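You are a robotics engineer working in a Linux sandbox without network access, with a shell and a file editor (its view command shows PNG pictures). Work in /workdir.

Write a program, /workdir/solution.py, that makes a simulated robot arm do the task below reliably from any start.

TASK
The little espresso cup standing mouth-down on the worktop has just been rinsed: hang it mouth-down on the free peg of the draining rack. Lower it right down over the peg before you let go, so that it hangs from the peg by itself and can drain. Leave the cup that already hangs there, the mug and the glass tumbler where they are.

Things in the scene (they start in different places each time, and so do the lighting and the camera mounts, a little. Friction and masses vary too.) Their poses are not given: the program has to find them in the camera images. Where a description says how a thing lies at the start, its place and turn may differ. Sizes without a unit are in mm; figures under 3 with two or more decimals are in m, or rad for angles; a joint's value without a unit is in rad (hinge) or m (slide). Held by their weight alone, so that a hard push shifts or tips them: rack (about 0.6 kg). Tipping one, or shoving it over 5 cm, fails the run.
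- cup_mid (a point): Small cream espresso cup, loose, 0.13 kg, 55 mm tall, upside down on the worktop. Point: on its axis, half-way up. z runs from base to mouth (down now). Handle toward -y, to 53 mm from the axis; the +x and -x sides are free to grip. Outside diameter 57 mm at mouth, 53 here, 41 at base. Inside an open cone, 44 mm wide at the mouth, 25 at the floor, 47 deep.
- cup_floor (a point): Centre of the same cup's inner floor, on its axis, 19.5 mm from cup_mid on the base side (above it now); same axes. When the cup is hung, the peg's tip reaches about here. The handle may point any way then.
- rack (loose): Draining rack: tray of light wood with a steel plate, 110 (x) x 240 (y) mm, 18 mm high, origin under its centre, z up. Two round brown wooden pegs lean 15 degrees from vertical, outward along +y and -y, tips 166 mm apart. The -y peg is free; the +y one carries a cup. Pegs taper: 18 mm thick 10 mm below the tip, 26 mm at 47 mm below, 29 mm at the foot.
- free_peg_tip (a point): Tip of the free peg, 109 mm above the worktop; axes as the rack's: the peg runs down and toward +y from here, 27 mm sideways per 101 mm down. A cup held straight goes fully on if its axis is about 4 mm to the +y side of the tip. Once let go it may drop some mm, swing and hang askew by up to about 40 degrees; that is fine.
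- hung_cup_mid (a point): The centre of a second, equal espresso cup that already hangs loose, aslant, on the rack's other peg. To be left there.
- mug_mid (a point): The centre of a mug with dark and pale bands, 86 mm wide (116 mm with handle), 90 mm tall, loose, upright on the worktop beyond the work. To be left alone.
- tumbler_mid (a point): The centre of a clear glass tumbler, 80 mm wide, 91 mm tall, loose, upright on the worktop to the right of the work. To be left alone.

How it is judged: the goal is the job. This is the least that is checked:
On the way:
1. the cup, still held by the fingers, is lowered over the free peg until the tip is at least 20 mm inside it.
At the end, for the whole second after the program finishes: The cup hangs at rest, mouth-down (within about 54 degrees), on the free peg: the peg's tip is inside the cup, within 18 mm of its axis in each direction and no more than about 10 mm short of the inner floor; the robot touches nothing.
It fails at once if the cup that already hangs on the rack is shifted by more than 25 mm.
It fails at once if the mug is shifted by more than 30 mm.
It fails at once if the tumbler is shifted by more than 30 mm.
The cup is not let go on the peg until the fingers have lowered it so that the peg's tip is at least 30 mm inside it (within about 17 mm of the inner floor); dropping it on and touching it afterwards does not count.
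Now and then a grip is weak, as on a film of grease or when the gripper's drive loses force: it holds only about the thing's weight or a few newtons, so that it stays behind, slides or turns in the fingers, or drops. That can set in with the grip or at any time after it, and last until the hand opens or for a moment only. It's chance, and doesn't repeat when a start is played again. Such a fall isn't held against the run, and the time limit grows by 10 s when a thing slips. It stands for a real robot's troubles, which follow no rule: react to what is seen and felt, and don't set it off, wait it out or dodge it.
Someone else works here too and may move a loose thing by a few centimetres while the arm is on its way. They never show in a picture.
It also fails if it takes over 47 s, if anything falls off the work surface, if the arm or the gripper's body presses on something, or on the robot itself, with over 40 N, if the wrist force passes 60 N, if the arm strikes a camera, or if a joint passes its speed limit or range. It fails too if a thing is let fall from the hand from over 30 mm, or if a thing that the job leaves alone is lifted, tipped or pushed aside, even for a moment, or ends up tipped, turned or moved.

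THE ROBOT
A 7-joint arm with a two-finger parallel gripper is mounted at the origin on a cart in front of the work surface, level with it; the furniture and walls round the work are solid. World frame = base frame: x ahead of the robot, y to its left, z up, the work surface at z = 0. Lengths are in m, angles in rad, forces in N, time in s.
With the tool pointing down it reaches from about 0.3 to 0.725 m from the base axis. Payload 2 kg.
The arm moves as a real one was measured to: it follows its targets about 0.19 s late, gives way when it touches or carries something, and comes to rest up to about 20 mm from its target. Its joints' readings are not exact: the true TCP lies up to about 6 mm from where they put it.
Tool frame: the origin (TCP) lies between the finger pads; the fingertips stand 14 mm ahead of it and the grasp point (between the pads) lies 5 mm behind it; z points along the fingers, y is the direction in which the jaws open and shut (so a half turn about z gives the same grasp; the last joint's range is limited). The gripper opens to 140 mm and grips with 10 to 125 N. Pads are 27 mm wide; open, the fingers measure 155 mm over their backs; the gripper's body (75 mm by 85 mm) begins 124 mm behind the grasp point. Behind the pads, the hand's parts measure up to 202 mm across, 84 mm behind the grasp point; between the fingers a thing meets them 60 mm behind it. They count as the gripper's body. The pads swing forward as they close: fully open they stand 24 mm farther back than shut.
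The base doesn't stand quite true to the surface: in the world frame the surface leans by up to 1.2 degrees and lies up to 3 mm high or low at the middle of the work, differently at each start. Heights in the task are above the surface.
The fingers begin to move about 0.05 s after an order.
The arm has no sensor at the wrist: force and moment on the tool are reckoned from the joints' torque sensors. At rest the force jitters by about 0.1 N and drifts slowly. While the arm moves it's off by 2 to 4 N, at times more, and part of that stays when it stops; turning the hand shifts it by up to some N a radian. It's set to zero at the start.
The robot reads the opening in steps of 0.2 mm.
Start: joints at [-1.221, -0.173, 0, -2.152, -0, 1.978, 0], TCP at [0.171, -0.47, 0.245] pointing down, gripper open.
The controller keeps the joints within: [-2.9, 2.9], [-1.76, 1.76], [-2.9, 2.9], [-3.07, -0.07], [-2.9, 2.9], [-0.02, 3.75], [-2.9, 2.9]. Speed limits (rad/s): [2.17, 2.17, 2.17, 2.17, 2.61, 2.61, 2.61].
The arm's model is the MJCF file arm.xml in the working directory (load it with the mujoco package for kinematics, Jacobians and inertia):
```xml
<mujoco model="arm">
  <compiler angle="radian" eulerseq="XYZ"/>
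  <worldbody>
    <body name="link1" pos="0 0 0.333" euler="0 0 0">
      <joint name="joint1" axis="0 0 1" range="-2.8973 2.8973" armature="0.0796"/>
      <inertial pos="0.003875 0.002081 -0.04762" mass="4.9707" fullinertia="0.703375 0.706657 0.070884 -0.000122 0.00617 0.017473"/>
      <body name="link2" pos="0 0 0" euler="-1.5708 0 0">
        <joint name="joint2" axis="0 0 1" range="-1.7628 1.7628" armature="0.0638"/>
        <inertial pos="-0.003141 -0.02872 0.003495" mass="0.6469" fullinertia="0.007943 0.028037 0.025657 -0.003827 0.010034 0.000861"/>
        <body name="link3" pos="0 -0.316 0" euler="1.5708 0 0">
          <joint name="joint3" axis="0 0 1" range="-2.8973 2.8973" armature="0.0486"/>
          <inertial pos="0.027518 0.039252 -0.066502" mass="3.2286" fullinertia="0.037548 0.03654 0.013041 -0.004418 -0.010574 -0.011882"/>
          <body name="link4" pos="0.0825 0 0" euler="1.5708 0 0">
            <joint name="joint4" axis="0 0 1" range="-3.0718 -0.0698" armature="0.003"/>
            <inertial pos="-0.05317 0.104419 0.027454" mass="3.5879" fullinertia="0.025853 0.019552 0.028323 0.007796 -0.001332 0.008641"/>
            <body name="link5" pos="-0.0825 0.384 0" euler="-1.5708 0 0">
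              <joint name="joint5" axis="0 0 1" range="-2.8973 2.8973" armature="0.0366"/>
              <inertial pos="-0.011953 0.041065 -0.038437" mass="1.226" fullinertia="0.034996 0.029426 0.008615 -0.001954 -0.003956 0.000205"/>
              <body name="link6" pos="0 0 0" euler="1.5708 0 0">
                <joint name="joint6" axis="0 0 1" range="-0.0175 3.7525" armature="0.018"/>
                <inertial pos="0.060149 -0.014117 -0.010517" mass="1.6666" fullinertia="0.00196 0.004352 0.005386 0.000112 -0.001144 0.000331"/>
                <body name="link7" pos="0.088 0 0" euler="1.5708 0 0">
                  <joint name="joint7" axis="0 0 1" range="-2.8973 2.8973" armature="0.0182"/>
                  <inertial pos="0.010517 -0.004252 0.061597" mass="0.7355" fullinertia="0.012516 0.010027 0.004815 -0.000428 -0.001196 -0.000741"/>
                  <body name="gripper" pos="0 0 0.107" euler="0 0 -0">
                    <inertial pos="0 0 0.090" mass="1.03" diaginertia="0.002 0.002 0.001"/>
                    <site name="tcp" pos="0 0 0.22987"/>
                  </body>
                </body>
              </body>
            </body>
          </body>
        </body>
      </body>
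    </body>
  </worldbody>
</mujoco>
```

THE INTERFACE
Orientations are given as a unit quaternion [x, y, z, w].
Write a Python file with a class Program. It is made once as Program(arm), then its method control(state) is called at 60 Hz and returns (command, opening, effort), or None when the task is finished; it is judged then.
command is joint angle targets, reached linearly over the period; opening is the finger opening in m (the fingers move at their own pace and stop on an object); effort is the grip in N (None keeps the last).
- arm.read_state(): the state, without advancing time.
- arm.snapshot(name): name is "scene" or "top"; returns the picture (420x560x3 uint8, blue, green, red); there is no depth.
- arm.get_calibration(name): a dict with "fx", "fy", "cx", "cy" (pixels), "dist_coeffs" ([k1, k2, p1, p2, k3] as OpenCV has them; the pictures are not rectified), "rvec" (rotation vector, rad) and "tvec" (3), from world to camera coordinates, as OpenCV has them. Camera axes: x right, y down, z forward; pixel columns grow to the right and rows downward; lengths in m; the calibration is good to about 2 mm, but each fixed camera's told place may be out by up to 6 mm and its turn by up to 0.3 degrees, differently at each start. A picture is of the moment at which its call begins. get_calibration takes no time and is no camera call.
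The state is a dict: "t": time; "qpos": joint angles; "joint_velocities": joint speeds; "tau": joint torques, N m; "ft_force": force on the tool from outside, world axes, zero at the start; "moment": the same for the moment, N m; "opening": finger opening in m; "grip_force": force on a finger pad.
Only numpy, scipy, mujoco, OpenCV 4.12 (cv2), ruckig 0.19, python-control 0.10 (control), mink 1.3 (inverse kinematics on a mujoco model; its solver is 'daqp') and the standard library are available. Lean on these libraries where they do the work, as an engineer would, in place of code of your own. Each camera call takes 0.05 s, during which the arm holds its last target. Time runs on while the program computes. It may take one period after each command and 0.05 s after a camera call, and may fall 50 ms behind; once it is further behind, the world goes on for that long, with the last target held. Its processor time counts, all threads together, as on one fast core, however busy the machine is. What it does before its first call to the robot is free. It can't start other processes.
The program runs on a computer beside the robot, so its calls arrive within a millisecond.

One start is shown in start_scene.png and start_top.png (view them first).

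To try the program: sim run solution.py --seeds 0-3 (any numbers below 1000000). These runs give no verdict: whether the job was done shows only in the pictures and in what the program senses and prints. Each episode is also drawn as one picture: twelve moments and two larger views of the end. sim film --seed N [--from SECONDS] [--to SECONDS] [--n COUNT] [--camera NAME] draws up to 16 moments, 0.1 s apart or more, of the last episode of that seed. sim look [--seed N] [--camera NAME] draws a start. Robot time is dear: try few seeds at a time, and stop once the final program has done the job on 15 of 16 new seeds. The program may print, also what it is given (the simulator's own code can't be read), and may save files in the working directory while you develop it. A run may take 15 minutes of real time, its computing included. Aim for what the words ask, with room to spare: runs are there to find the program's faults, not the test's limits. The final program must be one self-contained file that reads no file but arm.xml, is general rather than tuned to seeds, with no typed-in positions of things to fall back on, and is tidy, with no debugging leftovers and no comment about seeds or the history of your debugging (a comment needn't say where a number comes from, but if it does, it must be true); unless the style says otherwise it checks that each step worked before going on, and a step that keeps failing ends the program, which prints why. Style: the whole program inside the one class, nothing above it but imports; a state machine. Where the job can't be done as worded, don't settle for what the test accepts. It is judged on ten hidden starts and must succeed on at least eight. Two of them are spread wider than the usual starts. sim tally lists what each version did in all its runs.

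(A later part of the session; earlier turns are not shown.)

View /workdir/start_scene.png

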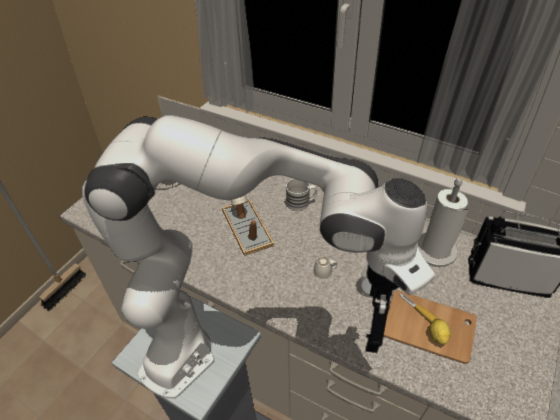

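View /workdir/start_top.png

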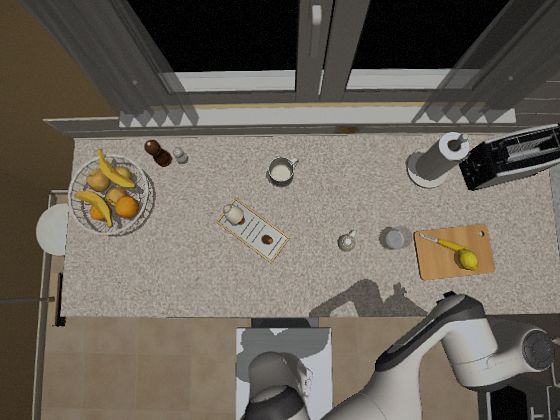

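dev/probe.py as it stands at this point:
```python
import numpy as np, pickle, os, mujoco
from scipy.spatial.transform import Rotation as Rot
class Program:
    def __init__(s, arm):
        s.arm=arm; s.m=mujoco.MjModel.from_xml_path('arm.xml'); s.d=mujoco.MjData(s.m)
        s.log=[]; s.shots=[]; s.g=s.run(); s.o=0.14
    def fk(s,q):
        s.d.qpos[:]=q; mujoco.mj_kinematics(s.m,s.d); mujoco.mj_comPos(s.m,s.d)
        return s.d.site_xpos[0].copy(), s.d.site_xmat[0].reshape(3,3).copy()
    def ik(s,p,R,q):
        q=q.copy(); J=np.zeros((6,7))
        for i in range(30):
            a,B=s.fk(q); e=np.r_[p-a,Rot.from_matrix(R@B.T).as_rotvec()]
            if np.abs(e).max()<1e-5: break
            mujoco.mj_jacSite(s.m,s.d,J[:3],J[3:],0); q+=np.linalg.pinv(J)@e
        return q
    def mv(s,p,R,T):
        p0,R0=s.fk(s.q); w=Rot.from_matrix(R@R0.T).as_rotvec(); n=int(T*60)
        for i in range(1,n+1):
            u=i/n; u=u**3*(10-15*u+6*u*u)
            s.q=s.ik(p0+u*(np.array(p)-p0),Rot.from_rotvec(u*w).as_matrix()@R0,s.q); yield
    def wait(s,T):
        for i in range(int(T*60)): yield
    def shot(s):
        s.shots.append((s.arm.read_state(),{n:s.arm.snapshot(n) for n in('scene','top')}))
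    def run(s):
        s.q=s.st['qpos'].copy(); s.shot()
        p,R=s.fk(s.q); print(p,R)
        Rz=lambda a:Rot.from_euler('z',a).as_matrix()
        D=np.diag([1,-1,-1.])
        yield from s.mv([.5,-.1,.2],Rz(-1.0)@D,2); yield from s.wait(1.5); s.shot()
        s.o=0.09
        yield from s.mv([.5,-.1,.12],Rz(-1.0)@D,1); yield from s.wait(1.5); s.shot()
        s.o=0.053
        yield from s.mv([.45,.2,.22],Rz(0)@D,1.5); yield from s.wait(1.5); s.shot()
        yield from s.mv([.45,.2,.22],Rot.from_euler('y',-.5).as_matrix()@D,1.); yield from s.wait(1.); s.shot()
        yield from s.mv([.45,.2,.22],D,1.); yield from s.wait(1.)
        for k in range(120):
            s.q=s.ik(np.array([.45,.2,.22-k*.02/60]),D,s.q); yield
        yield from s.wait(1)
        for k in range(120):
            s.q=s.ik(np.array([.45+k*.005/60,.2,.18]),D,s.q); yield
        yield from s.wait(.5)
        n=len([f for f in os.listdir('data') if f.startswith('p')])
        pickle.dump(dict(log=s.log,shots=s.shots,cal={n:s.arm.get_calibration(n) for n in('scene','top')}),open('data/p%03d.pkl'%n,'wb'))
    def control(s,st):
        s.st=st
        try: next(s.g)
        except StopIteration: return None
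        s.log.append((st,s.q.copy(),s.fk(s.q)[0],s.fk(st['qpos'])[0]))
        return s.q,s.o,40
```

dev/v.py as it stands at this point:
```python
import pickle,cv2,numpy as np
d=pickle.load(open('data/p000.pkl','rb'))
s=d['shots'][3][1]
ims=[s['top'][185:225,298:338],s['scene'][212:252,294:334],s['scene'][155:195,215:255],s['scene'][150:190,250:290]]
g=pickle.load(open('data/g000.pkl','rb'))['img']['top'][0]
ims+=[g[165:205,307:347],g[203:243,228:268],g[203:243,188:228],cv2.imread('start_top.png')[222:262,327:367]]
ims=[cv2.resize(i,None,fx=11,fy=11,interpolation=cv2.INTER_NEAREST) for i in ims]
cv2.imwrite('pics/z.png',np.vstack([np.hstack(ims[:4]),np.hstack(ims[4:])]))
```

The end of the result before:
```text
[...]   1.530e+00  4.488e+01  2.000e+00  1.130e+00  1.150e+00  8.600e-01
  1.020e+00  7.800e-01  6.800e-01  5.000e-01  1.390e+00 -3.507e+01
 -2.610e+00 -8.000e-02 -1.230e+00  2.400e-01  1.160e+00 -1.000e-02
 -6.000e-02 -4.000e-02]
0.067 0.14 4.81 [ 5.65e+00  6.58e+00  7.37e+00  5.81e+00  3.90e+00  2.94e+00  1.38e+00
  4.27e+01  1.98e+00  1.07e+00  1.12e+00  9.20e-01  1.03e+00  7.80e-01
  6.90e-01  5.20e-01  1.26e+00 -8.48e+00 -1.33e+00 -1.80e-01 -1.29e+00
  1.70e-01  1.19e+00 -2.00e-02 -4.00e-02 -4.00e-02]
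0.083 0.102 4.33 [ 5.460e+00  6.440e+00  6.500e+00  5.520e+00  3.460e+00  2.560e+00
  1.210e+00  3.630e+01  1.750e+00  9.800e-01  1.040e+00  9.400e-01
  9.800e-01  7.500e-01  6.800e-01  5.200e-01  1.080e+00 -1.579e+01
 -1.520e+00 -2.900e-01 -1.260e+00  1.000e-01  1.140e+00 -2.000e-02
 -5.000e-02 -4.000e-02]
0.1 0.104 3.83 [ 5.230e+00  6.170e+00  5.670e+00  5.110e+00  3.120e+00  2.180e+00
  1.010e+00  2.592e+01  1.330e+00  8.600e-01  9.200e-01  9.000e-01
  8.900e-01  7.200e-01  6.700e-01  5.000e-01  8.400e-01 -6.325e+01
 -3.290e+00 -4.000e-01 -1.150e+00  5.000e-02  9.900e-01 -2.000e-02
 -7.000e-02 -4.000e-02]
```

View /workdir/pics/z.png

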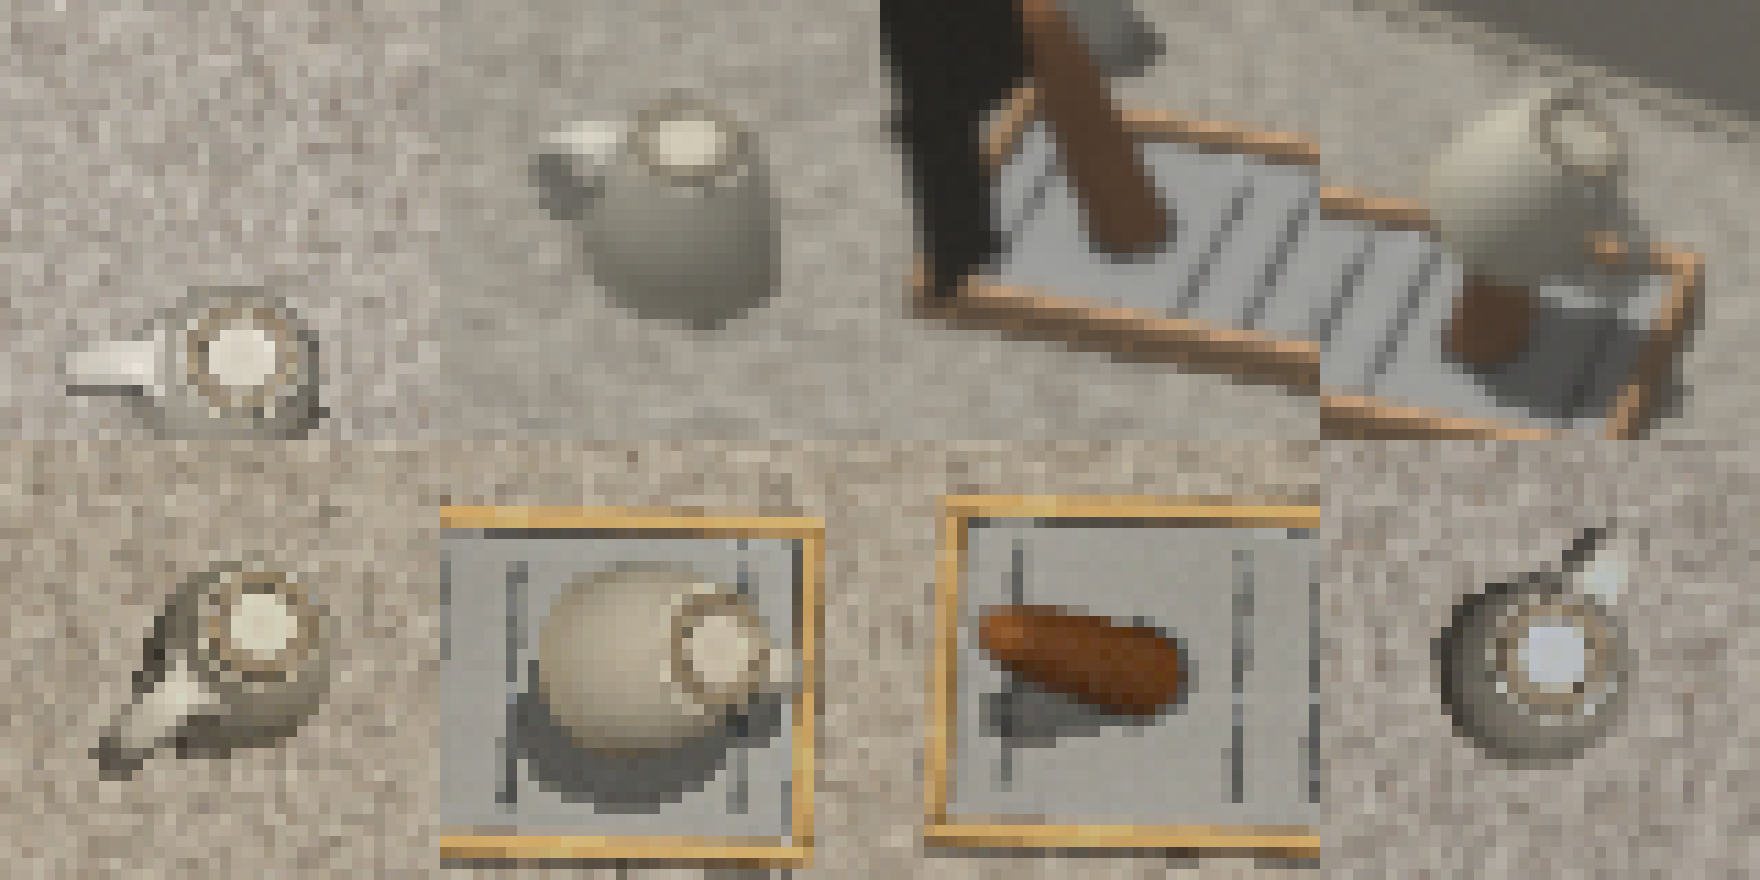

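```bash
cd /workdir; python - <<'E'
s=open('dev/probe.py').read()
a=s.index("        yield from s.mv([.5,-.1,.2]"); b=s.index("        n=len(")
s=s[:a]+'''        print(mujoco.__version__)
        s.o=.08
        yield from s.mv([.42,-.05,.2],Rz(.52)@D,2); yield from s.wait(.5); s.shot()
        s.o=.056; yield from s.wait(.4); s.shot()
        yield from s.mv([.62,-.05,.7],Rot.from_euler('y',-1.45).as_matrix()@D,2.5); yield from s.wait(.5); s.shot()
        s.o=.08; yield from s.wait(.4); s.shot()
        s.o=.14; yield from s.wait(.5); s.shot()
        s.o=.08
        yield from s.mv([.62,-.05,.7],Rot.from_euler('y',-1.45).as_matrix()@D@Rz(1.57),1.5); yield from s.wait(.5); s.shot()
'''+s[b:]
open('dev/probe2.py','w').write(s)
E
sim run dev/probe2.py --seeds 2
cat > dev/v.py <<'E'
import pickle,cv2,numpy as np,mujoco
d=pickle.load(open('data/p001.pkl','rb'))
m=mujoco.MjModel.from_xml_path('arm.xml');D=mujoco.MjData(m)
out=[]
for (st,im),n,ax in zip(d['shots'][1:],['scene']*2+['top']*4,[1]*5+[0]):
    D.qpos[:]=st['qpos'];mujoco.mj_kinematics(m,D);p=D.site_xpos[0];R=D.site_xmat[0].reshape(3,3);c=d['cal'][n]
    a,b=np.meshgrid(np.arange(-120,120,.5),np.arange(-200,40,.5));P=p+(a[...,None]*R[:,ax]+b[...,None]*R[:,2])/1e3
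    K=np.array([[c['fx'],0,c['cx']],[0,c['fy'],c['cy']],[0,0,1]])
    uv=cv2.projectPoints(P.reshape(-1,3),c['rvec'],c['tvec'],K,c['dist_coeffs'])[0].reshape(*a.shape,2).astype('f4')
    o=cv2.remap(im[n],uv,None,cv2.INTER_LINEAR); o=(255*(o/255.)**.6).astype('u1'); o[::40,::4]=(0,0,255);o[::4,::40]=(0,0,255);o[400]=o[:,240]=(0,255,0);out.append(o);print(st['opening'])
cv2.imwrite('pics/z.png',np.vstack([np.hstack(out[:3]),np.hstack(out[3:])]))
E
python dev/v.py; python -c "import mujoco; print(mujoco.mj_multiRay.__doc__)"
```

View /workdir/pics/z.png

```text
seed 2: ran (10.8 s)
  peaks (forces smoothed over 0.04 s; joint_speed as a share of its limit): {'wrist_N': 1.68, 'joint_speed': 0.65}; upsets: ['cup was moved 19 mm at 1.6 s']
  printed:
    [ 0.17118498 -0.46922554  0.2425351 ] [[ 3.42720819e-01 -9.39435615e-01 -1.77890696e-03]
     [-9.39422956e-01 -3.42725436e-01  4.87695971e-03]
     [-5.19126631e-03 -2.89591984e-07 -9.99986525e-01]]
    3.10.0
seed 2 drawn, picture: /workdir/pics/film_30_2.png
1 run
0.079926
0.055902
0.055902
0.079926
0.139986
0.079926
mj_multiRay(m: mujoco._structs.MjModel, d: mujoco._structs.MjData, pnt: typing.Annotated[numpy.typing.NDArray[numpy.float64], "[3, 1]"], vec: typing.Annotated[numpy.typing.NDArray[numpy.float64], "[m, 1]"], geomgroup: typing.Annotated[numpy.typing.NDArray[numpy.uint8], "[6, 1]"] | None, flg_static: bool, bodyexclude: typing.SupportsInt | typing.SupportsIndex, geomid: typing.Annotated[numpy.typing.NDArray[numpy.int32], "[m, 1]", "flags.writeable"], dist: typing.Annotated[numpy.typing.NDArray[numpy.float64], "[m, 1]", "flags.writeable"], normal: typing.Annotated[numpy.typing.NDArray[numpy.float64], "[m, 1]", "flags.writeable"] | None, nray: typing.SupportsInt | typing.SupportsIndex, cutoff: typing.SupportsFloat | typing.SupportsIndex) -> None

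Intersect multiple rays emanating from a single point, compute normals if given. Similar semantics to mj_ray, but vec, normal and dist are arrays. Geoms further than cutoff are ignored.
```

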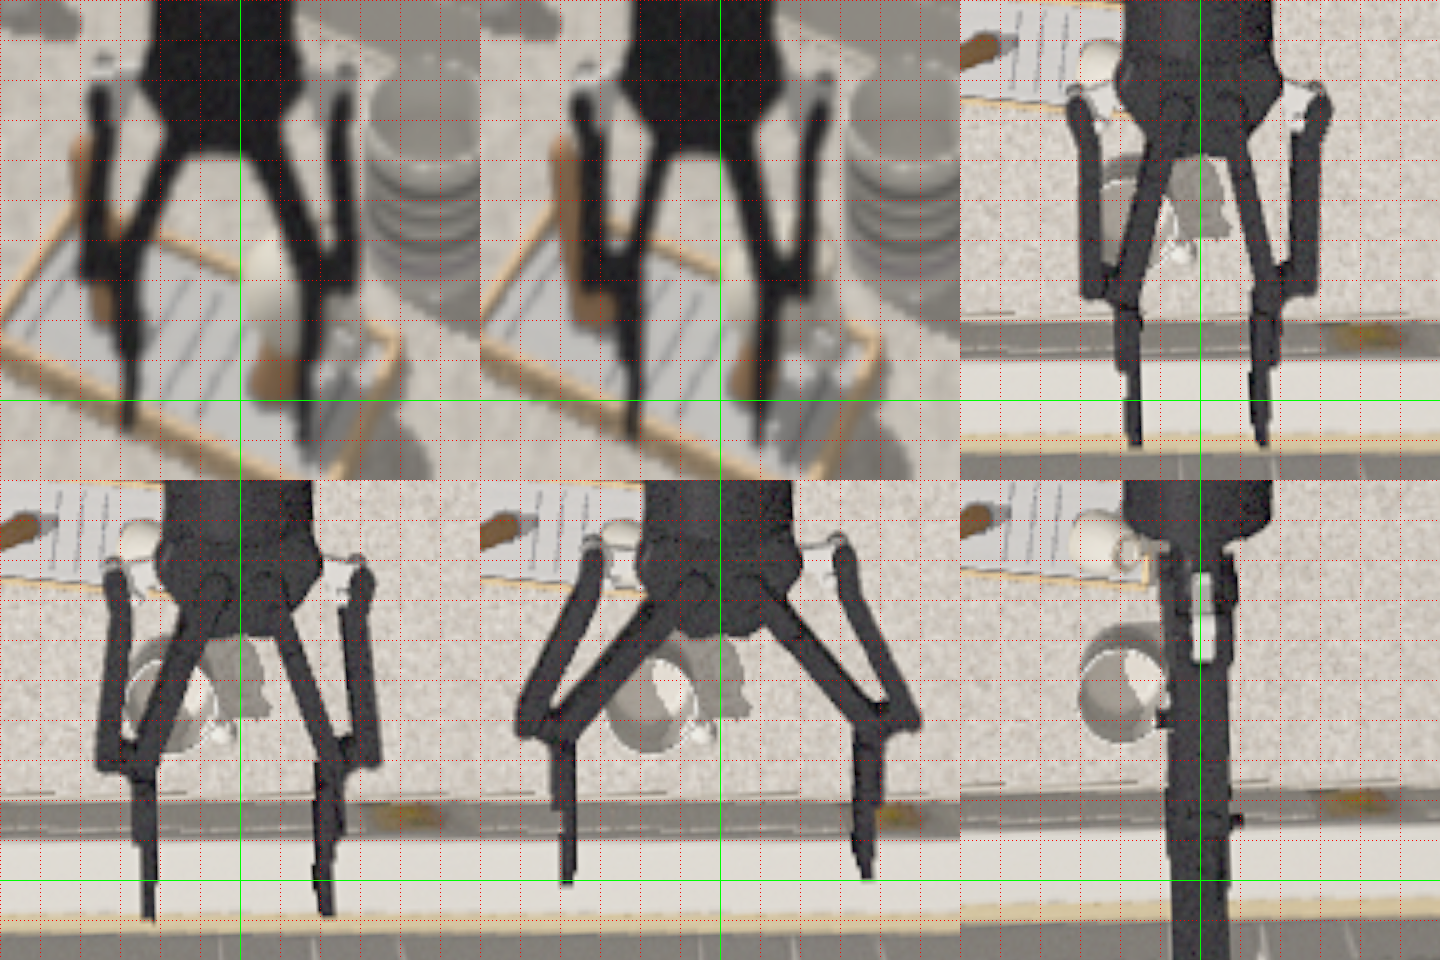

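```bash
cd /workdir; cat > dev/probe3.py <<'E'
import numpy as np, pickle, os
class Program:
    def __init__(s, arm):
        s.arm=arm; s.q0=arm.read_state()['qpos']; s.q1=np.array([1.05,-.55,0,-2.55,0,2.0,.6]); s.k=0
    def control(s,st):
        s.k+=1; u=min(1,s.k/130); u=u*u*(3-2*u)
        if s.k==155:
            d=dict(cal={n:s.arm.get_calibration(n) for n in('scene','top')},img={n:[s.arm.snapshot(n)] for n in('scene','top')},state=st)
            pickle.dump(d,open('data/L%d.pkl'%int(abs(d['cal']['top']['tvec'][1])*1e6),'wb')); return None
        return s.q0+u*(s.q1-s.q0),.08,40
E
sim run dev/probe3.py --seeds 16-27 | grep -v drawn | cut -c1-200 | grep -v "ran ("; python - <<'E'
import pickle,glob,cv2,numpy as np
D=[pickle.load(open(f,'rb')) for f in sorted(glob.glob('data/L*'))]
ims=[np.hstack([d['img']['top'][0][120:330,130:430],d['img']['scene'][0][130:340,130:430]]) for d in D]
cv2.imwrite('pics/z.png',np.vstack([np.hstack(ims[3*r:3*r+3]) for r in range(4)]))
E
```

View /workdir/pics/z.png

```text
  peaks (forces smoothed over 0.04 s; joint_speed as a share of its limit): {'wrist_N': 2.48, 'joint_speed': 0.72}
  peaks (forces smoothed over 0.04 s; joint_speed as a share of its limit): {'wrist_N': 2.46, 'joint_speed': 0.72}
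  peaks (forces smoothed over 0.04 s; joint_speed as a share of its limit): {'wrist_N': 2.47, 'joint_speed': 0.72}
  peaks (forces smoothed over 0.04 s; joint_speed as a share of its limit): {'wrist_N': 2.47, 'joint_speed': 0.72}
  peaks (forces smoothed over 0.04 s; joint_speed as a share of its limit): {'wrist_N': 2.47, 'joint_speed': 0.72}
  peaks (forces smoothed over 0.04 s; joint_speed as a share of its limit): {'wrist_N': 2.48, 'joint_speed': 0.72}
  peaks (forces smoothed over 0.04 s; joint_speed as a share of its limit): {'wrist_N': 2.47, 'joint_speed': 0.72}
  peaks (forces smoothed over 0.04 s; joint_speed as a share of its limit): {'wrist_N': 2.47, 'joint_speed': 0.72}
  peaks (forces smoothed over 0.04 s; joint_speed as a share of its limit): {'wrist_N': 2.45, 'joint_speed': 0.72}
  peaks (forces smoothed over 0.04 s; joint_speed as a share of its limit): {'wrist_N': 2.47, 'joint_speed': 0.72}
  peaks (forces smoothed over 0.04 s; joint_speed as a share of its limit): {'wrist_N': 2.47, 'joint_speed': 0.72}
  peaks (forces smoothed over 0.04 s; joint_speed as a share of its limit): {'wrist_N': 2.46, 'joint_speed': 0.72}
12 run
```

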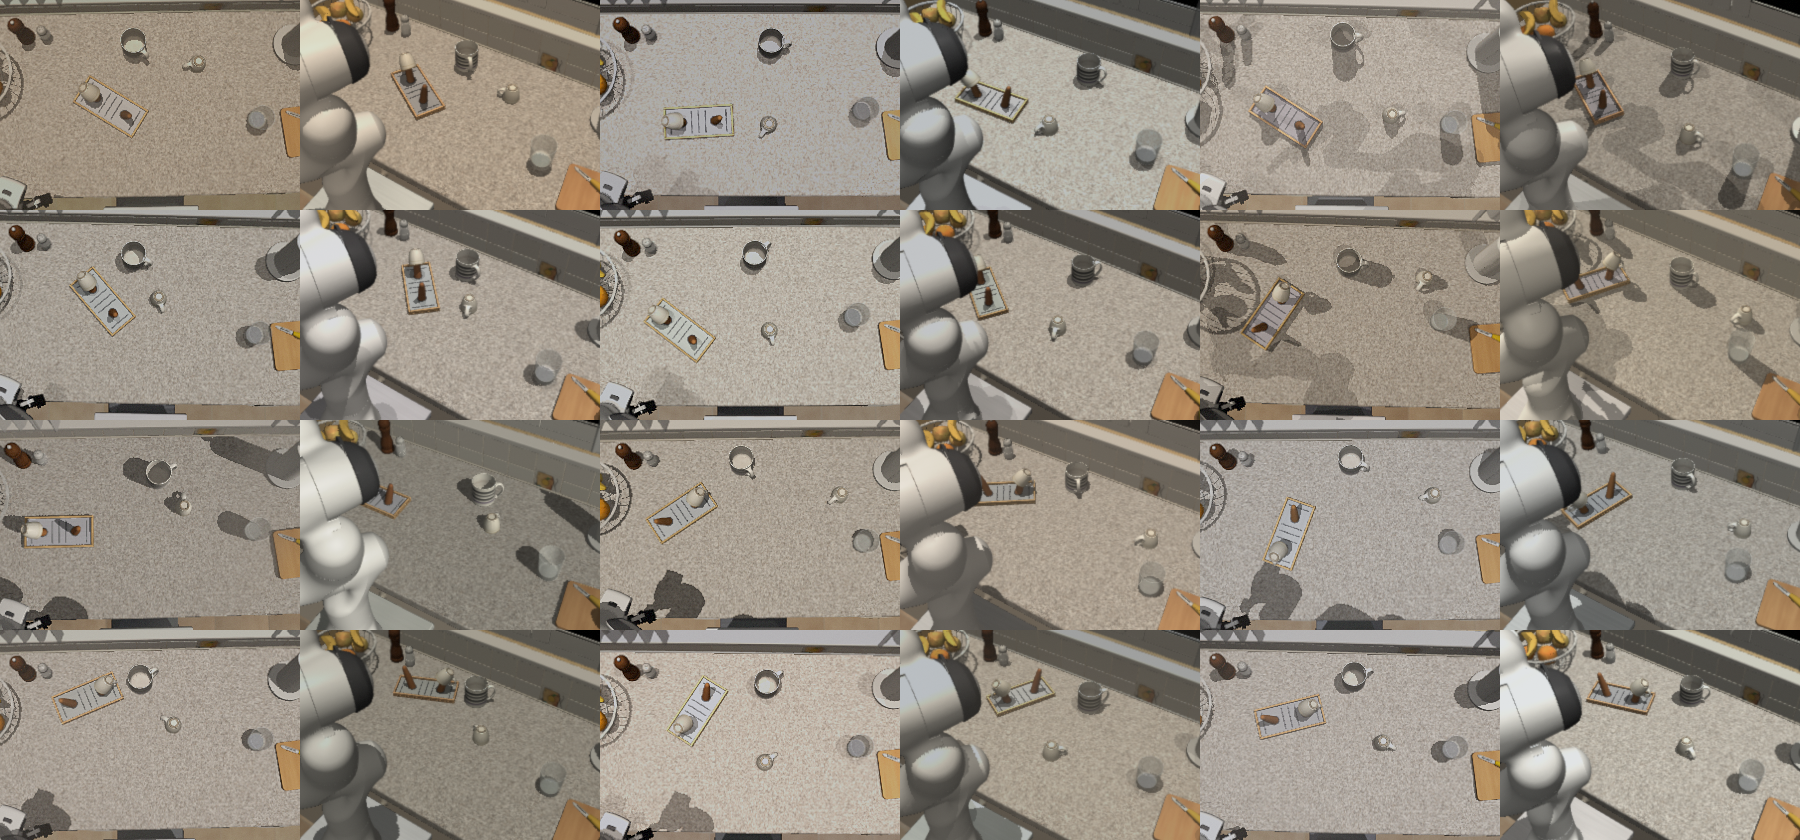

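```bash
cd /workdir; cat > dev/vis.py <<'E'
import cv2, mujoco, numpy as np
from scipy.spatial.transform import Rotation
class V:
    FINE=2
    PROFILE=((0,28.5),(10,28.3),(20,27.5),(27.5,26.5),(38,24.5),(47,22),(52,20))
    def __init__(self):
        self.build()
    def build(self):
        spec=mujoco.MjSpec.from_file('arm.xml'); G=mujoco.mjtGeom
        self.parts=[]
        def add(body,part,**kw):
            body.add_geom(name=f'{part}.{len(self.parts)}',contype=0,conaffinity=0,**kw); self.parts.append(part)
        def rod(body,part,a,b,r,kind=G.mjGEOM_CAPSULE): add(body,part,type=kind,fromto=np.r_[a,b]/1e3,size=[r/1e3,0,0])
        def box(body,part,c,h): add(body,part,type=G.mjGEOM_BOX,pos=np.array(c)/1e3,size=np.array(h)/1e3)
        def lathe(body,part,prof,n,**kw):
            ang=np.linspace(0,2*np.pi,n,endpoint=False)
            v=[(r*np.cos(a),r*np.sin(a),z) for z,r in prof for a in ang]
            mesh=spec.add_mesh(name=f'm{len(self.parts)}',uservert=np.ravel(v)/1e3)
            add(body,part,type=G.mjGEOM_MESH,meshname=mesh.name,**kw)
        new=lambda n: spec.worldbody.add_body(name=n,mocap=True,pos=[0,0,-9])
        cup=new('cup')
        lathe(cup,'china',self.PROFILE,28)
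        ring=[(13.8*np.cos(a),13.8*np.sin(a),52.3) for a in np.linspace(0,2*np.pi,11)]
        for a,b in zip(ring,ring[1:]): rod(cup,'foot',a,b,2.8)
        h=new('handle')
        loop=[(26,8),(38,7),(47,13),(48,23),(40,33),(24,40)]
        for (r0,z0),(r1,z1) in zip(loop,loop[1:]): rod(h,'handle',(r0,0,z0),(r1,0,z1),5.5)
        rack=new('rack')
        box(rack,'plate',(0,0,7),(50,115,7))
        for s in(-1,1):
            box(rack,'wood',(s*52,0,9),(3,120,9)); box(rack,'wood',(0,s*117,9),(55,3,9))
            lathe(rack,'peg',((0,3),(-3,7),(-10,9),(-47,13),(-100,14.5)),12,pos=[0,s*.083,.109],quat=Rotation.from_euler('x',-s*np.radians(15)).as_quat(scalar_first=True))
        add(rack,'hidden',type=G.mjGEOM_SPHERE,pos=[0,.08,.085],size=[.045,0,0])
        self.m=spec.compile(); self.d=mujoco.MjData(self.m)
        self.part=np.array([self.m.geom(i).name.split('.')[0] for i in range(self.m.ngeom)]+['none'])
    def stage(self,**poses):
        self.d.mocap_pos[:]=(0,0,-9)
        for n,(p,R) in poses.items():
            i=self.m.body(n).mocapid[0]; self.d.mocap_pos[i]=p; self.d.mocap_quat[i]=R.as_quat(scalar_first=True)
        mujoco.mj_kinematics(self.m,self.d); mujoco.mj_comPos(self.m,self.d)
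    def view(self,img,c):
        R=cv2.Rodrigues(np.asarray(c['rvec']))[0]
        f=img.astype('f4'); 
        return dict(R=R,t=c['tvec'],rvec=c['rvec'],eye=-R.T@c['tvec'],K=np.array([[c['fx'],0,c['cx']],[0,c['fy'],c['cy']],[0,0,1]]),dist=c['dist_coeffs'],
            img=img,grey=f.mean(2),warm=(f[...,2]-f[...,0])/(f.sum(2)/3+20))
    def project(self,v,P):
        P=np.asarray(P,float); c=(P-v['eye'])@v['R'].T; xy=c[...,:2]/c[...,2:]
        xy*=1+v['dist'][0]*(xy**2).sum(-1,keepdims=True)
        return xy*np.diag(v['K'])[:2]+v['K'][:2,2]
    def rays(self,v,uv):
        xy=cv2.undistortPoints(np.reshape(uv,(-1,1,2)).astype(float),v['K'],v['dist'])[:,0]
        d=np.c_[xy,np.ones(len(xy))]@v['R']; return d/np.linalg.norm(d,axis=1,keepdims=True)
    def grid(self,uv,half):
        a=np.arange(-half*self.FINE,half*self.FINE+1)/self.FINE
        return (np.stack(np.meshgrid(a,a),-1)+uv).astype('f4')
    def cast(self,v,centre,half):
        g=self.grid(self.project(v,centre),half); d=self.rays(v,g); n=len(d)
        ids=np.zeros(n,np.int32);dist=np.zeros(n);nor=np.zeros(3*n)
        mujoco.mj_multiRay(self.m,self.d,v['eye'],d.ravel(),None,True,-1,ids,dist,nor,n,5.)
        return self.part[ids].reshape(g.shape[:2]),nor.reshape(*g.shape[:2],3)
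    def blur(self,a,s=.55): return cv2.GaussianBlur(a.astype('f4'),(0,0),s*self.FINE)
    def correlate(self,v,chan,centre,reach,target,weight,nuis=()):
        half=(len(target)-1)//(2*self.FINE); uv=self.project(v,centre)
        im=cv2.remap(v[chan],self.grid(uv,half+reach),None,cv2.INTER_CUBIC,borderMode=cv2.BORDER_REPLICATE); im-=im.mean()
        w=np.sqrt(weight).astype('f4')
        Q,Rr=np.linalg.qr(np.stack([(b*w).ravel() for b in (np.ones_like(w),*nuis,target)],1))
        Q=(Q*np.sign(np.diag(Rr))).T.astype('f4')
        c=[cv2.matchTemplate(im,q.reshape(w.shape)*w,cv2.TM_CCORR) for q in Q]
        e=cv2.matchTemplate(im*im,w*w,cv2.TM_CCORR)-sum(x*x for x in c[:-1])
        return c[-1]/np.sqrt(np.maximum(e,1e-6))
    def peak(self,v,centre,S):
        j,i=np.unravel_index(np.argmax(S[1:-1,1:-1]),(len(S)-2,)*2); j+=1;i+=1
        sub=lambda a,b,c: np.clip(.5*(a-c)/min(a-2*b+c,-1e-9),-1,1)
        s=(np.array([i+sub(*S[j,i-1:i+2]),j+sub(*S[j-1:j+2,i])])-(len(S)-1)/2)/self.FINE
        return float(S[j,i]),self.rays(v,self.project(v,centre)+s)[0]
    def at_height(self,v,ray,z): return v['eye']+ray*(z-v['eye'][2])/ray[2]
    def cup_score(self,v,p,R,reach,bg=.0):
        self.stage(cup=(p,R)); c=p+R.apply([0,0,.03])
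        part,n=self.cast(v,c,14)
        china=part=='china'; foot=part=='foot'; on=china|foot
        cover=self.blur(on); nb=lambda a:self.blur(a*on)/np.maximum(cover,1e-3)
        t=nb(np.where(foot,.75,1)*(.5+.5*np.clip(n[...,2],0,1)))
        w=np.clip((cover-.6)/.4,0,1)
        S=self.correlate(v,'grey',c,reach,t,w,[nb(n[...,0]),nb(n[...,1])])
        W=self.correlate(v,'warm',c,reach,nb(foot),w,[])
        self.dbg=t*w
        return c,S,W
    def rack_score(self,v,p,yaw,reach):
        R=Rotation.from_euler('z',yaw); self.stage(rack=(p,R)); c=p+[0,0,.018]
        part,n=self.cast(v,c,46)
        t=self.blur((part=='wood')*1.+(part=='peg')*1.6-.3*(part=='plate'))
        w=np.clip(4*self.blur(part!='none',1.5),0,1)*(part!='hidden')
        self.dbg=(t+.4)/2*w
        return c,self.correlate(v,'warm',c,reach,t,w)
    def ortho(self,v,chan,z,step=.003):
        x=np.arange(.25,.85,step);y=np.arange(-.5,.55,step)
        P=np.stack(np.broadcast_arrays(x[:,None],y[None],z),-1)
        return cv2.remap(v[chan],self.project(v,P).astype('f4'),None,cv2.INTER_LINEAR),P
    def coarse_rack(self,v):
        im,P=self.ortho(v,'warm',.018,.004); im=cv2.GaussianBlur(np.clip(im-np.median(im),-.1,.3),(0,0),.8)
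        a=np.arange(-35,36)*.004; X,Y=np.meshgrid(a,a,indexing='ij'); best=(-1e9,)
        for yaw in np.radians(np.arange(0,180,4)):
            x=np.cos(yaw)*X+np.sin(yaw)*Y;y=-np.sin(yaw)*X+np.cos(yaw)*Y
            e=np.maximum(abs(x)-.052,abs(y)-.117)
            t=np.exp(-(e/.005)**2)-.4*np.exp(-(e/.0125)**2)
            S=cv2.matchTemplate(im,t.astype('f4'),cv2.TM_CCORR)
            _,s,_,(i,j)=cv2.minMaxLoc(S)
            if s>best[0]: best=(s,P[j+35,i+35]*[1,1,0],yaw)
        return best
    def coarse_cup(self,v,rack,yaw,k=6):
        im,P=self.ortho(v,'grey',.053,.002); wm,_=self.ortho(v,'warm',.053,.002)
        a=np.arange(-9,10)*2.; r=np.hypot(*np.meshgrid(a,a))
        t=np.clip((11.5-r)/3,0,1).astype('f4'); m=(r<16).astype('f4'); t=(t-(t*m).sum()/m.sum())*m
        S=cv2.filter2D(np.log(im+10),-1,t)/np.abs(t).sum()*2-cv2.filter2D(wm,-1,t)/np.abs(t).sum()*2
        mu=cv2.filter2D(im,-1,m/m.sum()); var=cv2.filter2D(im*im,-1,m/m.sum())-mu*mu
        S=S*np.clip(cv2.filter2D(im,-1,t)/np.sqrt((t*t).sum()*m.sum()*(var+1)),0,1)**2
        loc=Rotation.from_euler('z',-yaw).apply((P-rack).reshape(-1,3)).reshape(P.shape)
        S[(abs(loc[...,0])<.07)&(abs(loc[...,1])<.135)]=0
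        S[(P[...,0]>.76)|(abs(P[...,1])>.42)]=0
        out=[]
        for _ in range(k):
            _,s,_,(i,j)=cv2.minMaxLoc(S); out.append((s,P[j,i]*[1,1,0])); cv2.circle(S,(i,j),12,0,-1)
        return out
E
cat > dev/t1.py <<'E'
import sys;sys.path.insert(0,'dev')
from vis import *
import glob,pickle,time
V_=V();I=Rotation.identity();tiles=[]
for f in sorted(glob.glob('data/L*'))+sorted(glob.glob('data/g*')):
    d=pickle.load(open(f,'rb'));v=V_.view(d['img']['top'][0],d['cal']['top']);sc=V_.view(d['img']['scene'][0],d['cal']['scene'])
    t0=time.time();s,p,yaw=V_.coarse_rack(v);t1=time.time()
    r=[V_.peak(v,*V_.rack_score(v,p,y,3))[0] for y in(yaw,yaw+np.pi)];t2=time.time()
    cs=V_.coarse_cup(v,p,yaw);t3=time.time();res=[]
    for s_,c in cs:
        cc,S,W=V_.cup_score(v,c,I,2);a,ray=V_.peak(v,cc,S+.3*W);pp=V_.at_height(v,ray,.03)*[1,1,0]
        res.append((a,s_,S.max(),W.max(),pp))
    t4=time.time();res.sort(key=lambda x:-x[0]);pp=res[0][-1];ex=''
    if 'L' in f:
        cc,S,W=V_.cup_score(sc,pp,I,8);a,ray=V_.peak(sc,cc,S+.3*W);ex=(round(a,2),round(float(S.max()),2),np.round(1e3*(V_.at_height(sc,ray,.03)-pp)[:2]))
    print(f[5:10],round(s,1),np.round(r,2),np.round(p[:2],2),np.round(pp[:2],2),np.round(res[0][:4],2),np.round(res[1][:4],2),ex)
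    g=V_.grid(V_.project(v,pp+[0,0,.03]),20);tiles.append(cv2.resize(cv2.remap(v['img'],g,None,cv2.INTER_CUBIC),(200,200)))
print(t1-t0,t2-t1,t3-t2,t4-t3)
cv2.imwrite('pics/z.png',np.vstack([np.hstack(tiles[8*r:8*r+8]) for r in range(5)]))
E
OMP_NUM_THREADS=1 python dev/t1.py
```

View /workdir/pics/z.png

```text
L5247 28.1 [0.69 0.92] [0.49 0.14] [ 0.63 -0.17] [0.7  0.49 0.53 0.57] [0.38 0.06 0.29 0.32] (1.08, 0.83, array([7., 2.]))
L5257 22.7 [0.92 0.65] [0.43 0.19] [ 0.42 -0.05] [0.8  0.3  0.64 0.58] [0.36 0.08 0.41 0.17] (0.83, 0.71, array([-2., -8.]))
L5315 27.0 [0.65 0.9 ] [0.45 0.2 ] [ 0.46 -0.17] [0.84 0.36 0.61 0.77] [0.38 0.09 0.36 0.36] (0.91, 0.68, array([-1., -5.]))
L5327 30.2 [0.71 0.95] [0.54 0.14] [ 0.56 -0.06] [0.79 0.44 0.59 0.66] [0.23 0.06 0.11 0.45] (0.83, 0.63, array([-4.,  6.]))
L5336 27.3 [0.65 0.93] [0.44 0.24] [ 0.44 -0.07] [0.86 0.38 0.69 0.57] [0.37 0.11 0.27 0.42] (0.71, 0.57, array([ 7., 11.]))
L5355 30.6 [0.64 0.89] [0.5  0.24] [ 0.64 -0.3 ] [0.82 0.38 0.6  0.77] [0.38 0.08 0.38 0.21] (0.57, 0.52, array([-8., 27.]))
L5395 32.6 [0.93 0.69] [0.48 0.29] [ 0.56 -0.15] [0.65 0.39 0.41 0.8 ] [0.58 0.11 0.61 0.06] (1.05, 0.81, array([8., 3.]))
L5415 27.9 [0.67 0.88] [0.55 0.25] [ 0.61 -0.31] [0.85 0.34 0.63 0.77] [0.39 0.1  0.34 0.28] (0.99, 0.72, array([  3., -10.]))
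L5415 28.1 [0.86 0.64] [0.47 0.2 ] [ 0.61 -0.3 ] [0.74 0.38 0.53 0.71] [0.33 0.06 0.28 0.24] (1.1, 0.84, array([-0.,  3.]))
L5485 25.6 [0.65 0.9 ] [0.65 0.22] [ 0.55 -0.09] [0.92 0.43 0.73 0.62] [0.32 0.06 0.25 0.39] (1.07, 0.83, array([-13.,  -7.]))
L5599 20.3 [0.93 0.69] [0.61 0.18] [ 0.43 -0.06] [0.9  0.36 0.77 0.44] [0.56 0.08 0.49 0.36] (0.92, 0.82, array([-7.,  0.]))
L5671 28.1 [0.69 0.92] [0.59 0.2 ] [ 0.51 -0.13] [0.9  0.4  0.72 0.58] [0.26 0.11 0.25 0.06] (0.66, 0.46, array([6., 1.]))
g000. 28.2 [0.94 0.7 ] [0.49 0.17] [ 0.62 -0.18] [0.78 0.45 0.56 0.74] [ 0.31  0.1   0.35 -0.05] 
g001. 30.3 [0.71 0.93] [0.67 0.22] [ 0.54 -0.13] [0.89 0.35 0.66 0.8 ] [0.38 0.06 0.3  0.3 ] 
g002. 28.0 [0.92 0.67] [0.59 0.06] [ 0.62 -0.22] [0.79 0.42 0.54 0.82] [0.3  0.13 0.26 0.17] 
g003. 28.9 [0.69 0.93] [0.59 0.09] [ 0.43 -0.03] [0.94 0.4  0.74 0.77] [0.5  0.15 0.41 0.41] 
g004. 27.2 [0.64 0.91] [0.67 0.16] [ 0.54 -0.16] [0.7  0.36 0.56 0.54] [0.33 0.06 0.26 0.4 ] 
g005. 23.9 [0.68 0.93] [0.54 0.16] [0.5  0.02] [0.79 0.47 0.67 0.44] [0.29 0.09 0.3  0.03] 
g006. 18.9 [0.68 0.89] [0.63 0.1 ] [ 0.59 -0.22] [0.74 0.33 0.57 0.6 ] [ 0.27  0.06  0.3  -0.01] 
g007. 22.5 [0.95 0.72] [0.56 0.18] [ 0.42 -0.13] [0.91 0.51 0.8  0.4 ] [0.47 0.06 0.39 0.32] 
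g008. 28.3 [0.67 0.9 ] [0.56 0.24] [ 0.52 -0.08] [0.89 0.43 0.72 0.59] [0.31 0.07 0.27 0.38] 
g009. 32.1 [0.92 0.7 ] [0.58 0.28] [ 0.54 -0.07] [0.88 0.42 0.74 0.51] [0.42 0.11 0.33 0.43] 
g010. 29.8 [0.69 0.9 ] [0.59 0.13] [ 0.5  -0.12] [0.99 0.38 0.76 0.75] [ 0.36  0.09  0.38 -0.01] 
g011. 29.6 [0.67 0.92] [0.62 0.22] [0.46 0.  ] [0.84 0.4  0.65 0.63] [0.42 0.08 0.31 0.44] 
g012. 29.9 [0.71 0.93] [0.5  0.25] [0.6  0.04] [1.   0.39 0.77 0.77] [0.37 0.05 0.3  0.4 ] 
g013. 28.9 [0.64 0.91] [0.6  0.11] [ 0.58 -0.2 ] [0.71 0.39 0.47 0.8 ] [0.48 0.21 0.47 0.11] 
g014. 32.3 [0.95 0.76] [0.62 0.11] [ 0.54 -0.26] [0.79 0.35 0.57 0.76] [0.43 0.09 0.43 0.25] 
g015. 28.1 [0.68 0.92] [0.49 0.14] [ 0.63 -0.17] [0.7  0.49 0.53 0.57] [0.33 0.06 0.26 0.36] 
g016. 27.3 [0.65 0.93] [0.44 0.24] [ 0.44 -0.07] [0.86 0.38 0.69 0.57] [0.34 0.12 0.24 0.42] 
g017. 25.7 [0.73 0.91] [0.49 0.28] [ 0.57 -0.01] [0.76 0.33 0.61 0.52] [0.28 0.07 0.28 0.01] 
g018. 27.9 [0.67 0.88] [0.55 0.25] [ 0.61 -0.31] [0.85 0.34 0.63 0.77] [0.39 0.07 0.31 0.41] 
g019. 31.8 [0.95 0.7 ] [0.48 0.29] [ 0.56 -0.15] [0.66 0.39 0.41 0.81] [0.58 0.11 0.62 0.08] 
g020. 25.6 [0.65 0.9 ] [0.65 0.22] [ 0.55 -0.09] [0.91 0.43 0.73 0.62] [0.33 0.12 0.39 0.13] 
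g021. 28.0 [0.69 0.92] [0.59 0.2 ] [ 0.51 -0.13] [0.9  0.4  0.72 0.58] [0.26 0.11 0.26 0.05] 
g022. 20.3 [0.92 0.69] [0.61 0.18] [ 0.43 -0.06] [0.9  0.36 0.77 0.43] [0.29 0.06 0.17 0.42] 
g023. 30.4 [0.63 0.89] [0.5  0.24] [ 0.64 -0.3 ] [0.82 0.37 0.59 0.75] [0.39 0.07 0.38 0.23] 
g024. 22.8 [0.92 0.65] [0.43 0.19] [ 0.42 -0.05] [0.81 0.3  0.65 0.59] [0.33 0.09 0.24 0.47] 
g025. 27.1 [0.64 0.9 ] [0.45 0.2 ] [ 0.46 -0.17] [0.83 0.36 0.61 0.75] [0.38 0.09 0.37 0.35] 
g026. 30.1 [0.71 0.95] [0.54 0.14] [ 0.56 -0.06] [0.78 0.44 0.58 0.65] [0.23 0.12 0.19 0.18] 
g027. 27.9 [0.86 0.64] [0.47 0.2 ] [ 0.61 -0.3 ] [0.74 0.38 0.54 0.71] [0.44 0.05 0.43 0.23] 
0.040575504302978516 0.04595589637756348 0.059007883071899414 0.047417640686035156
```

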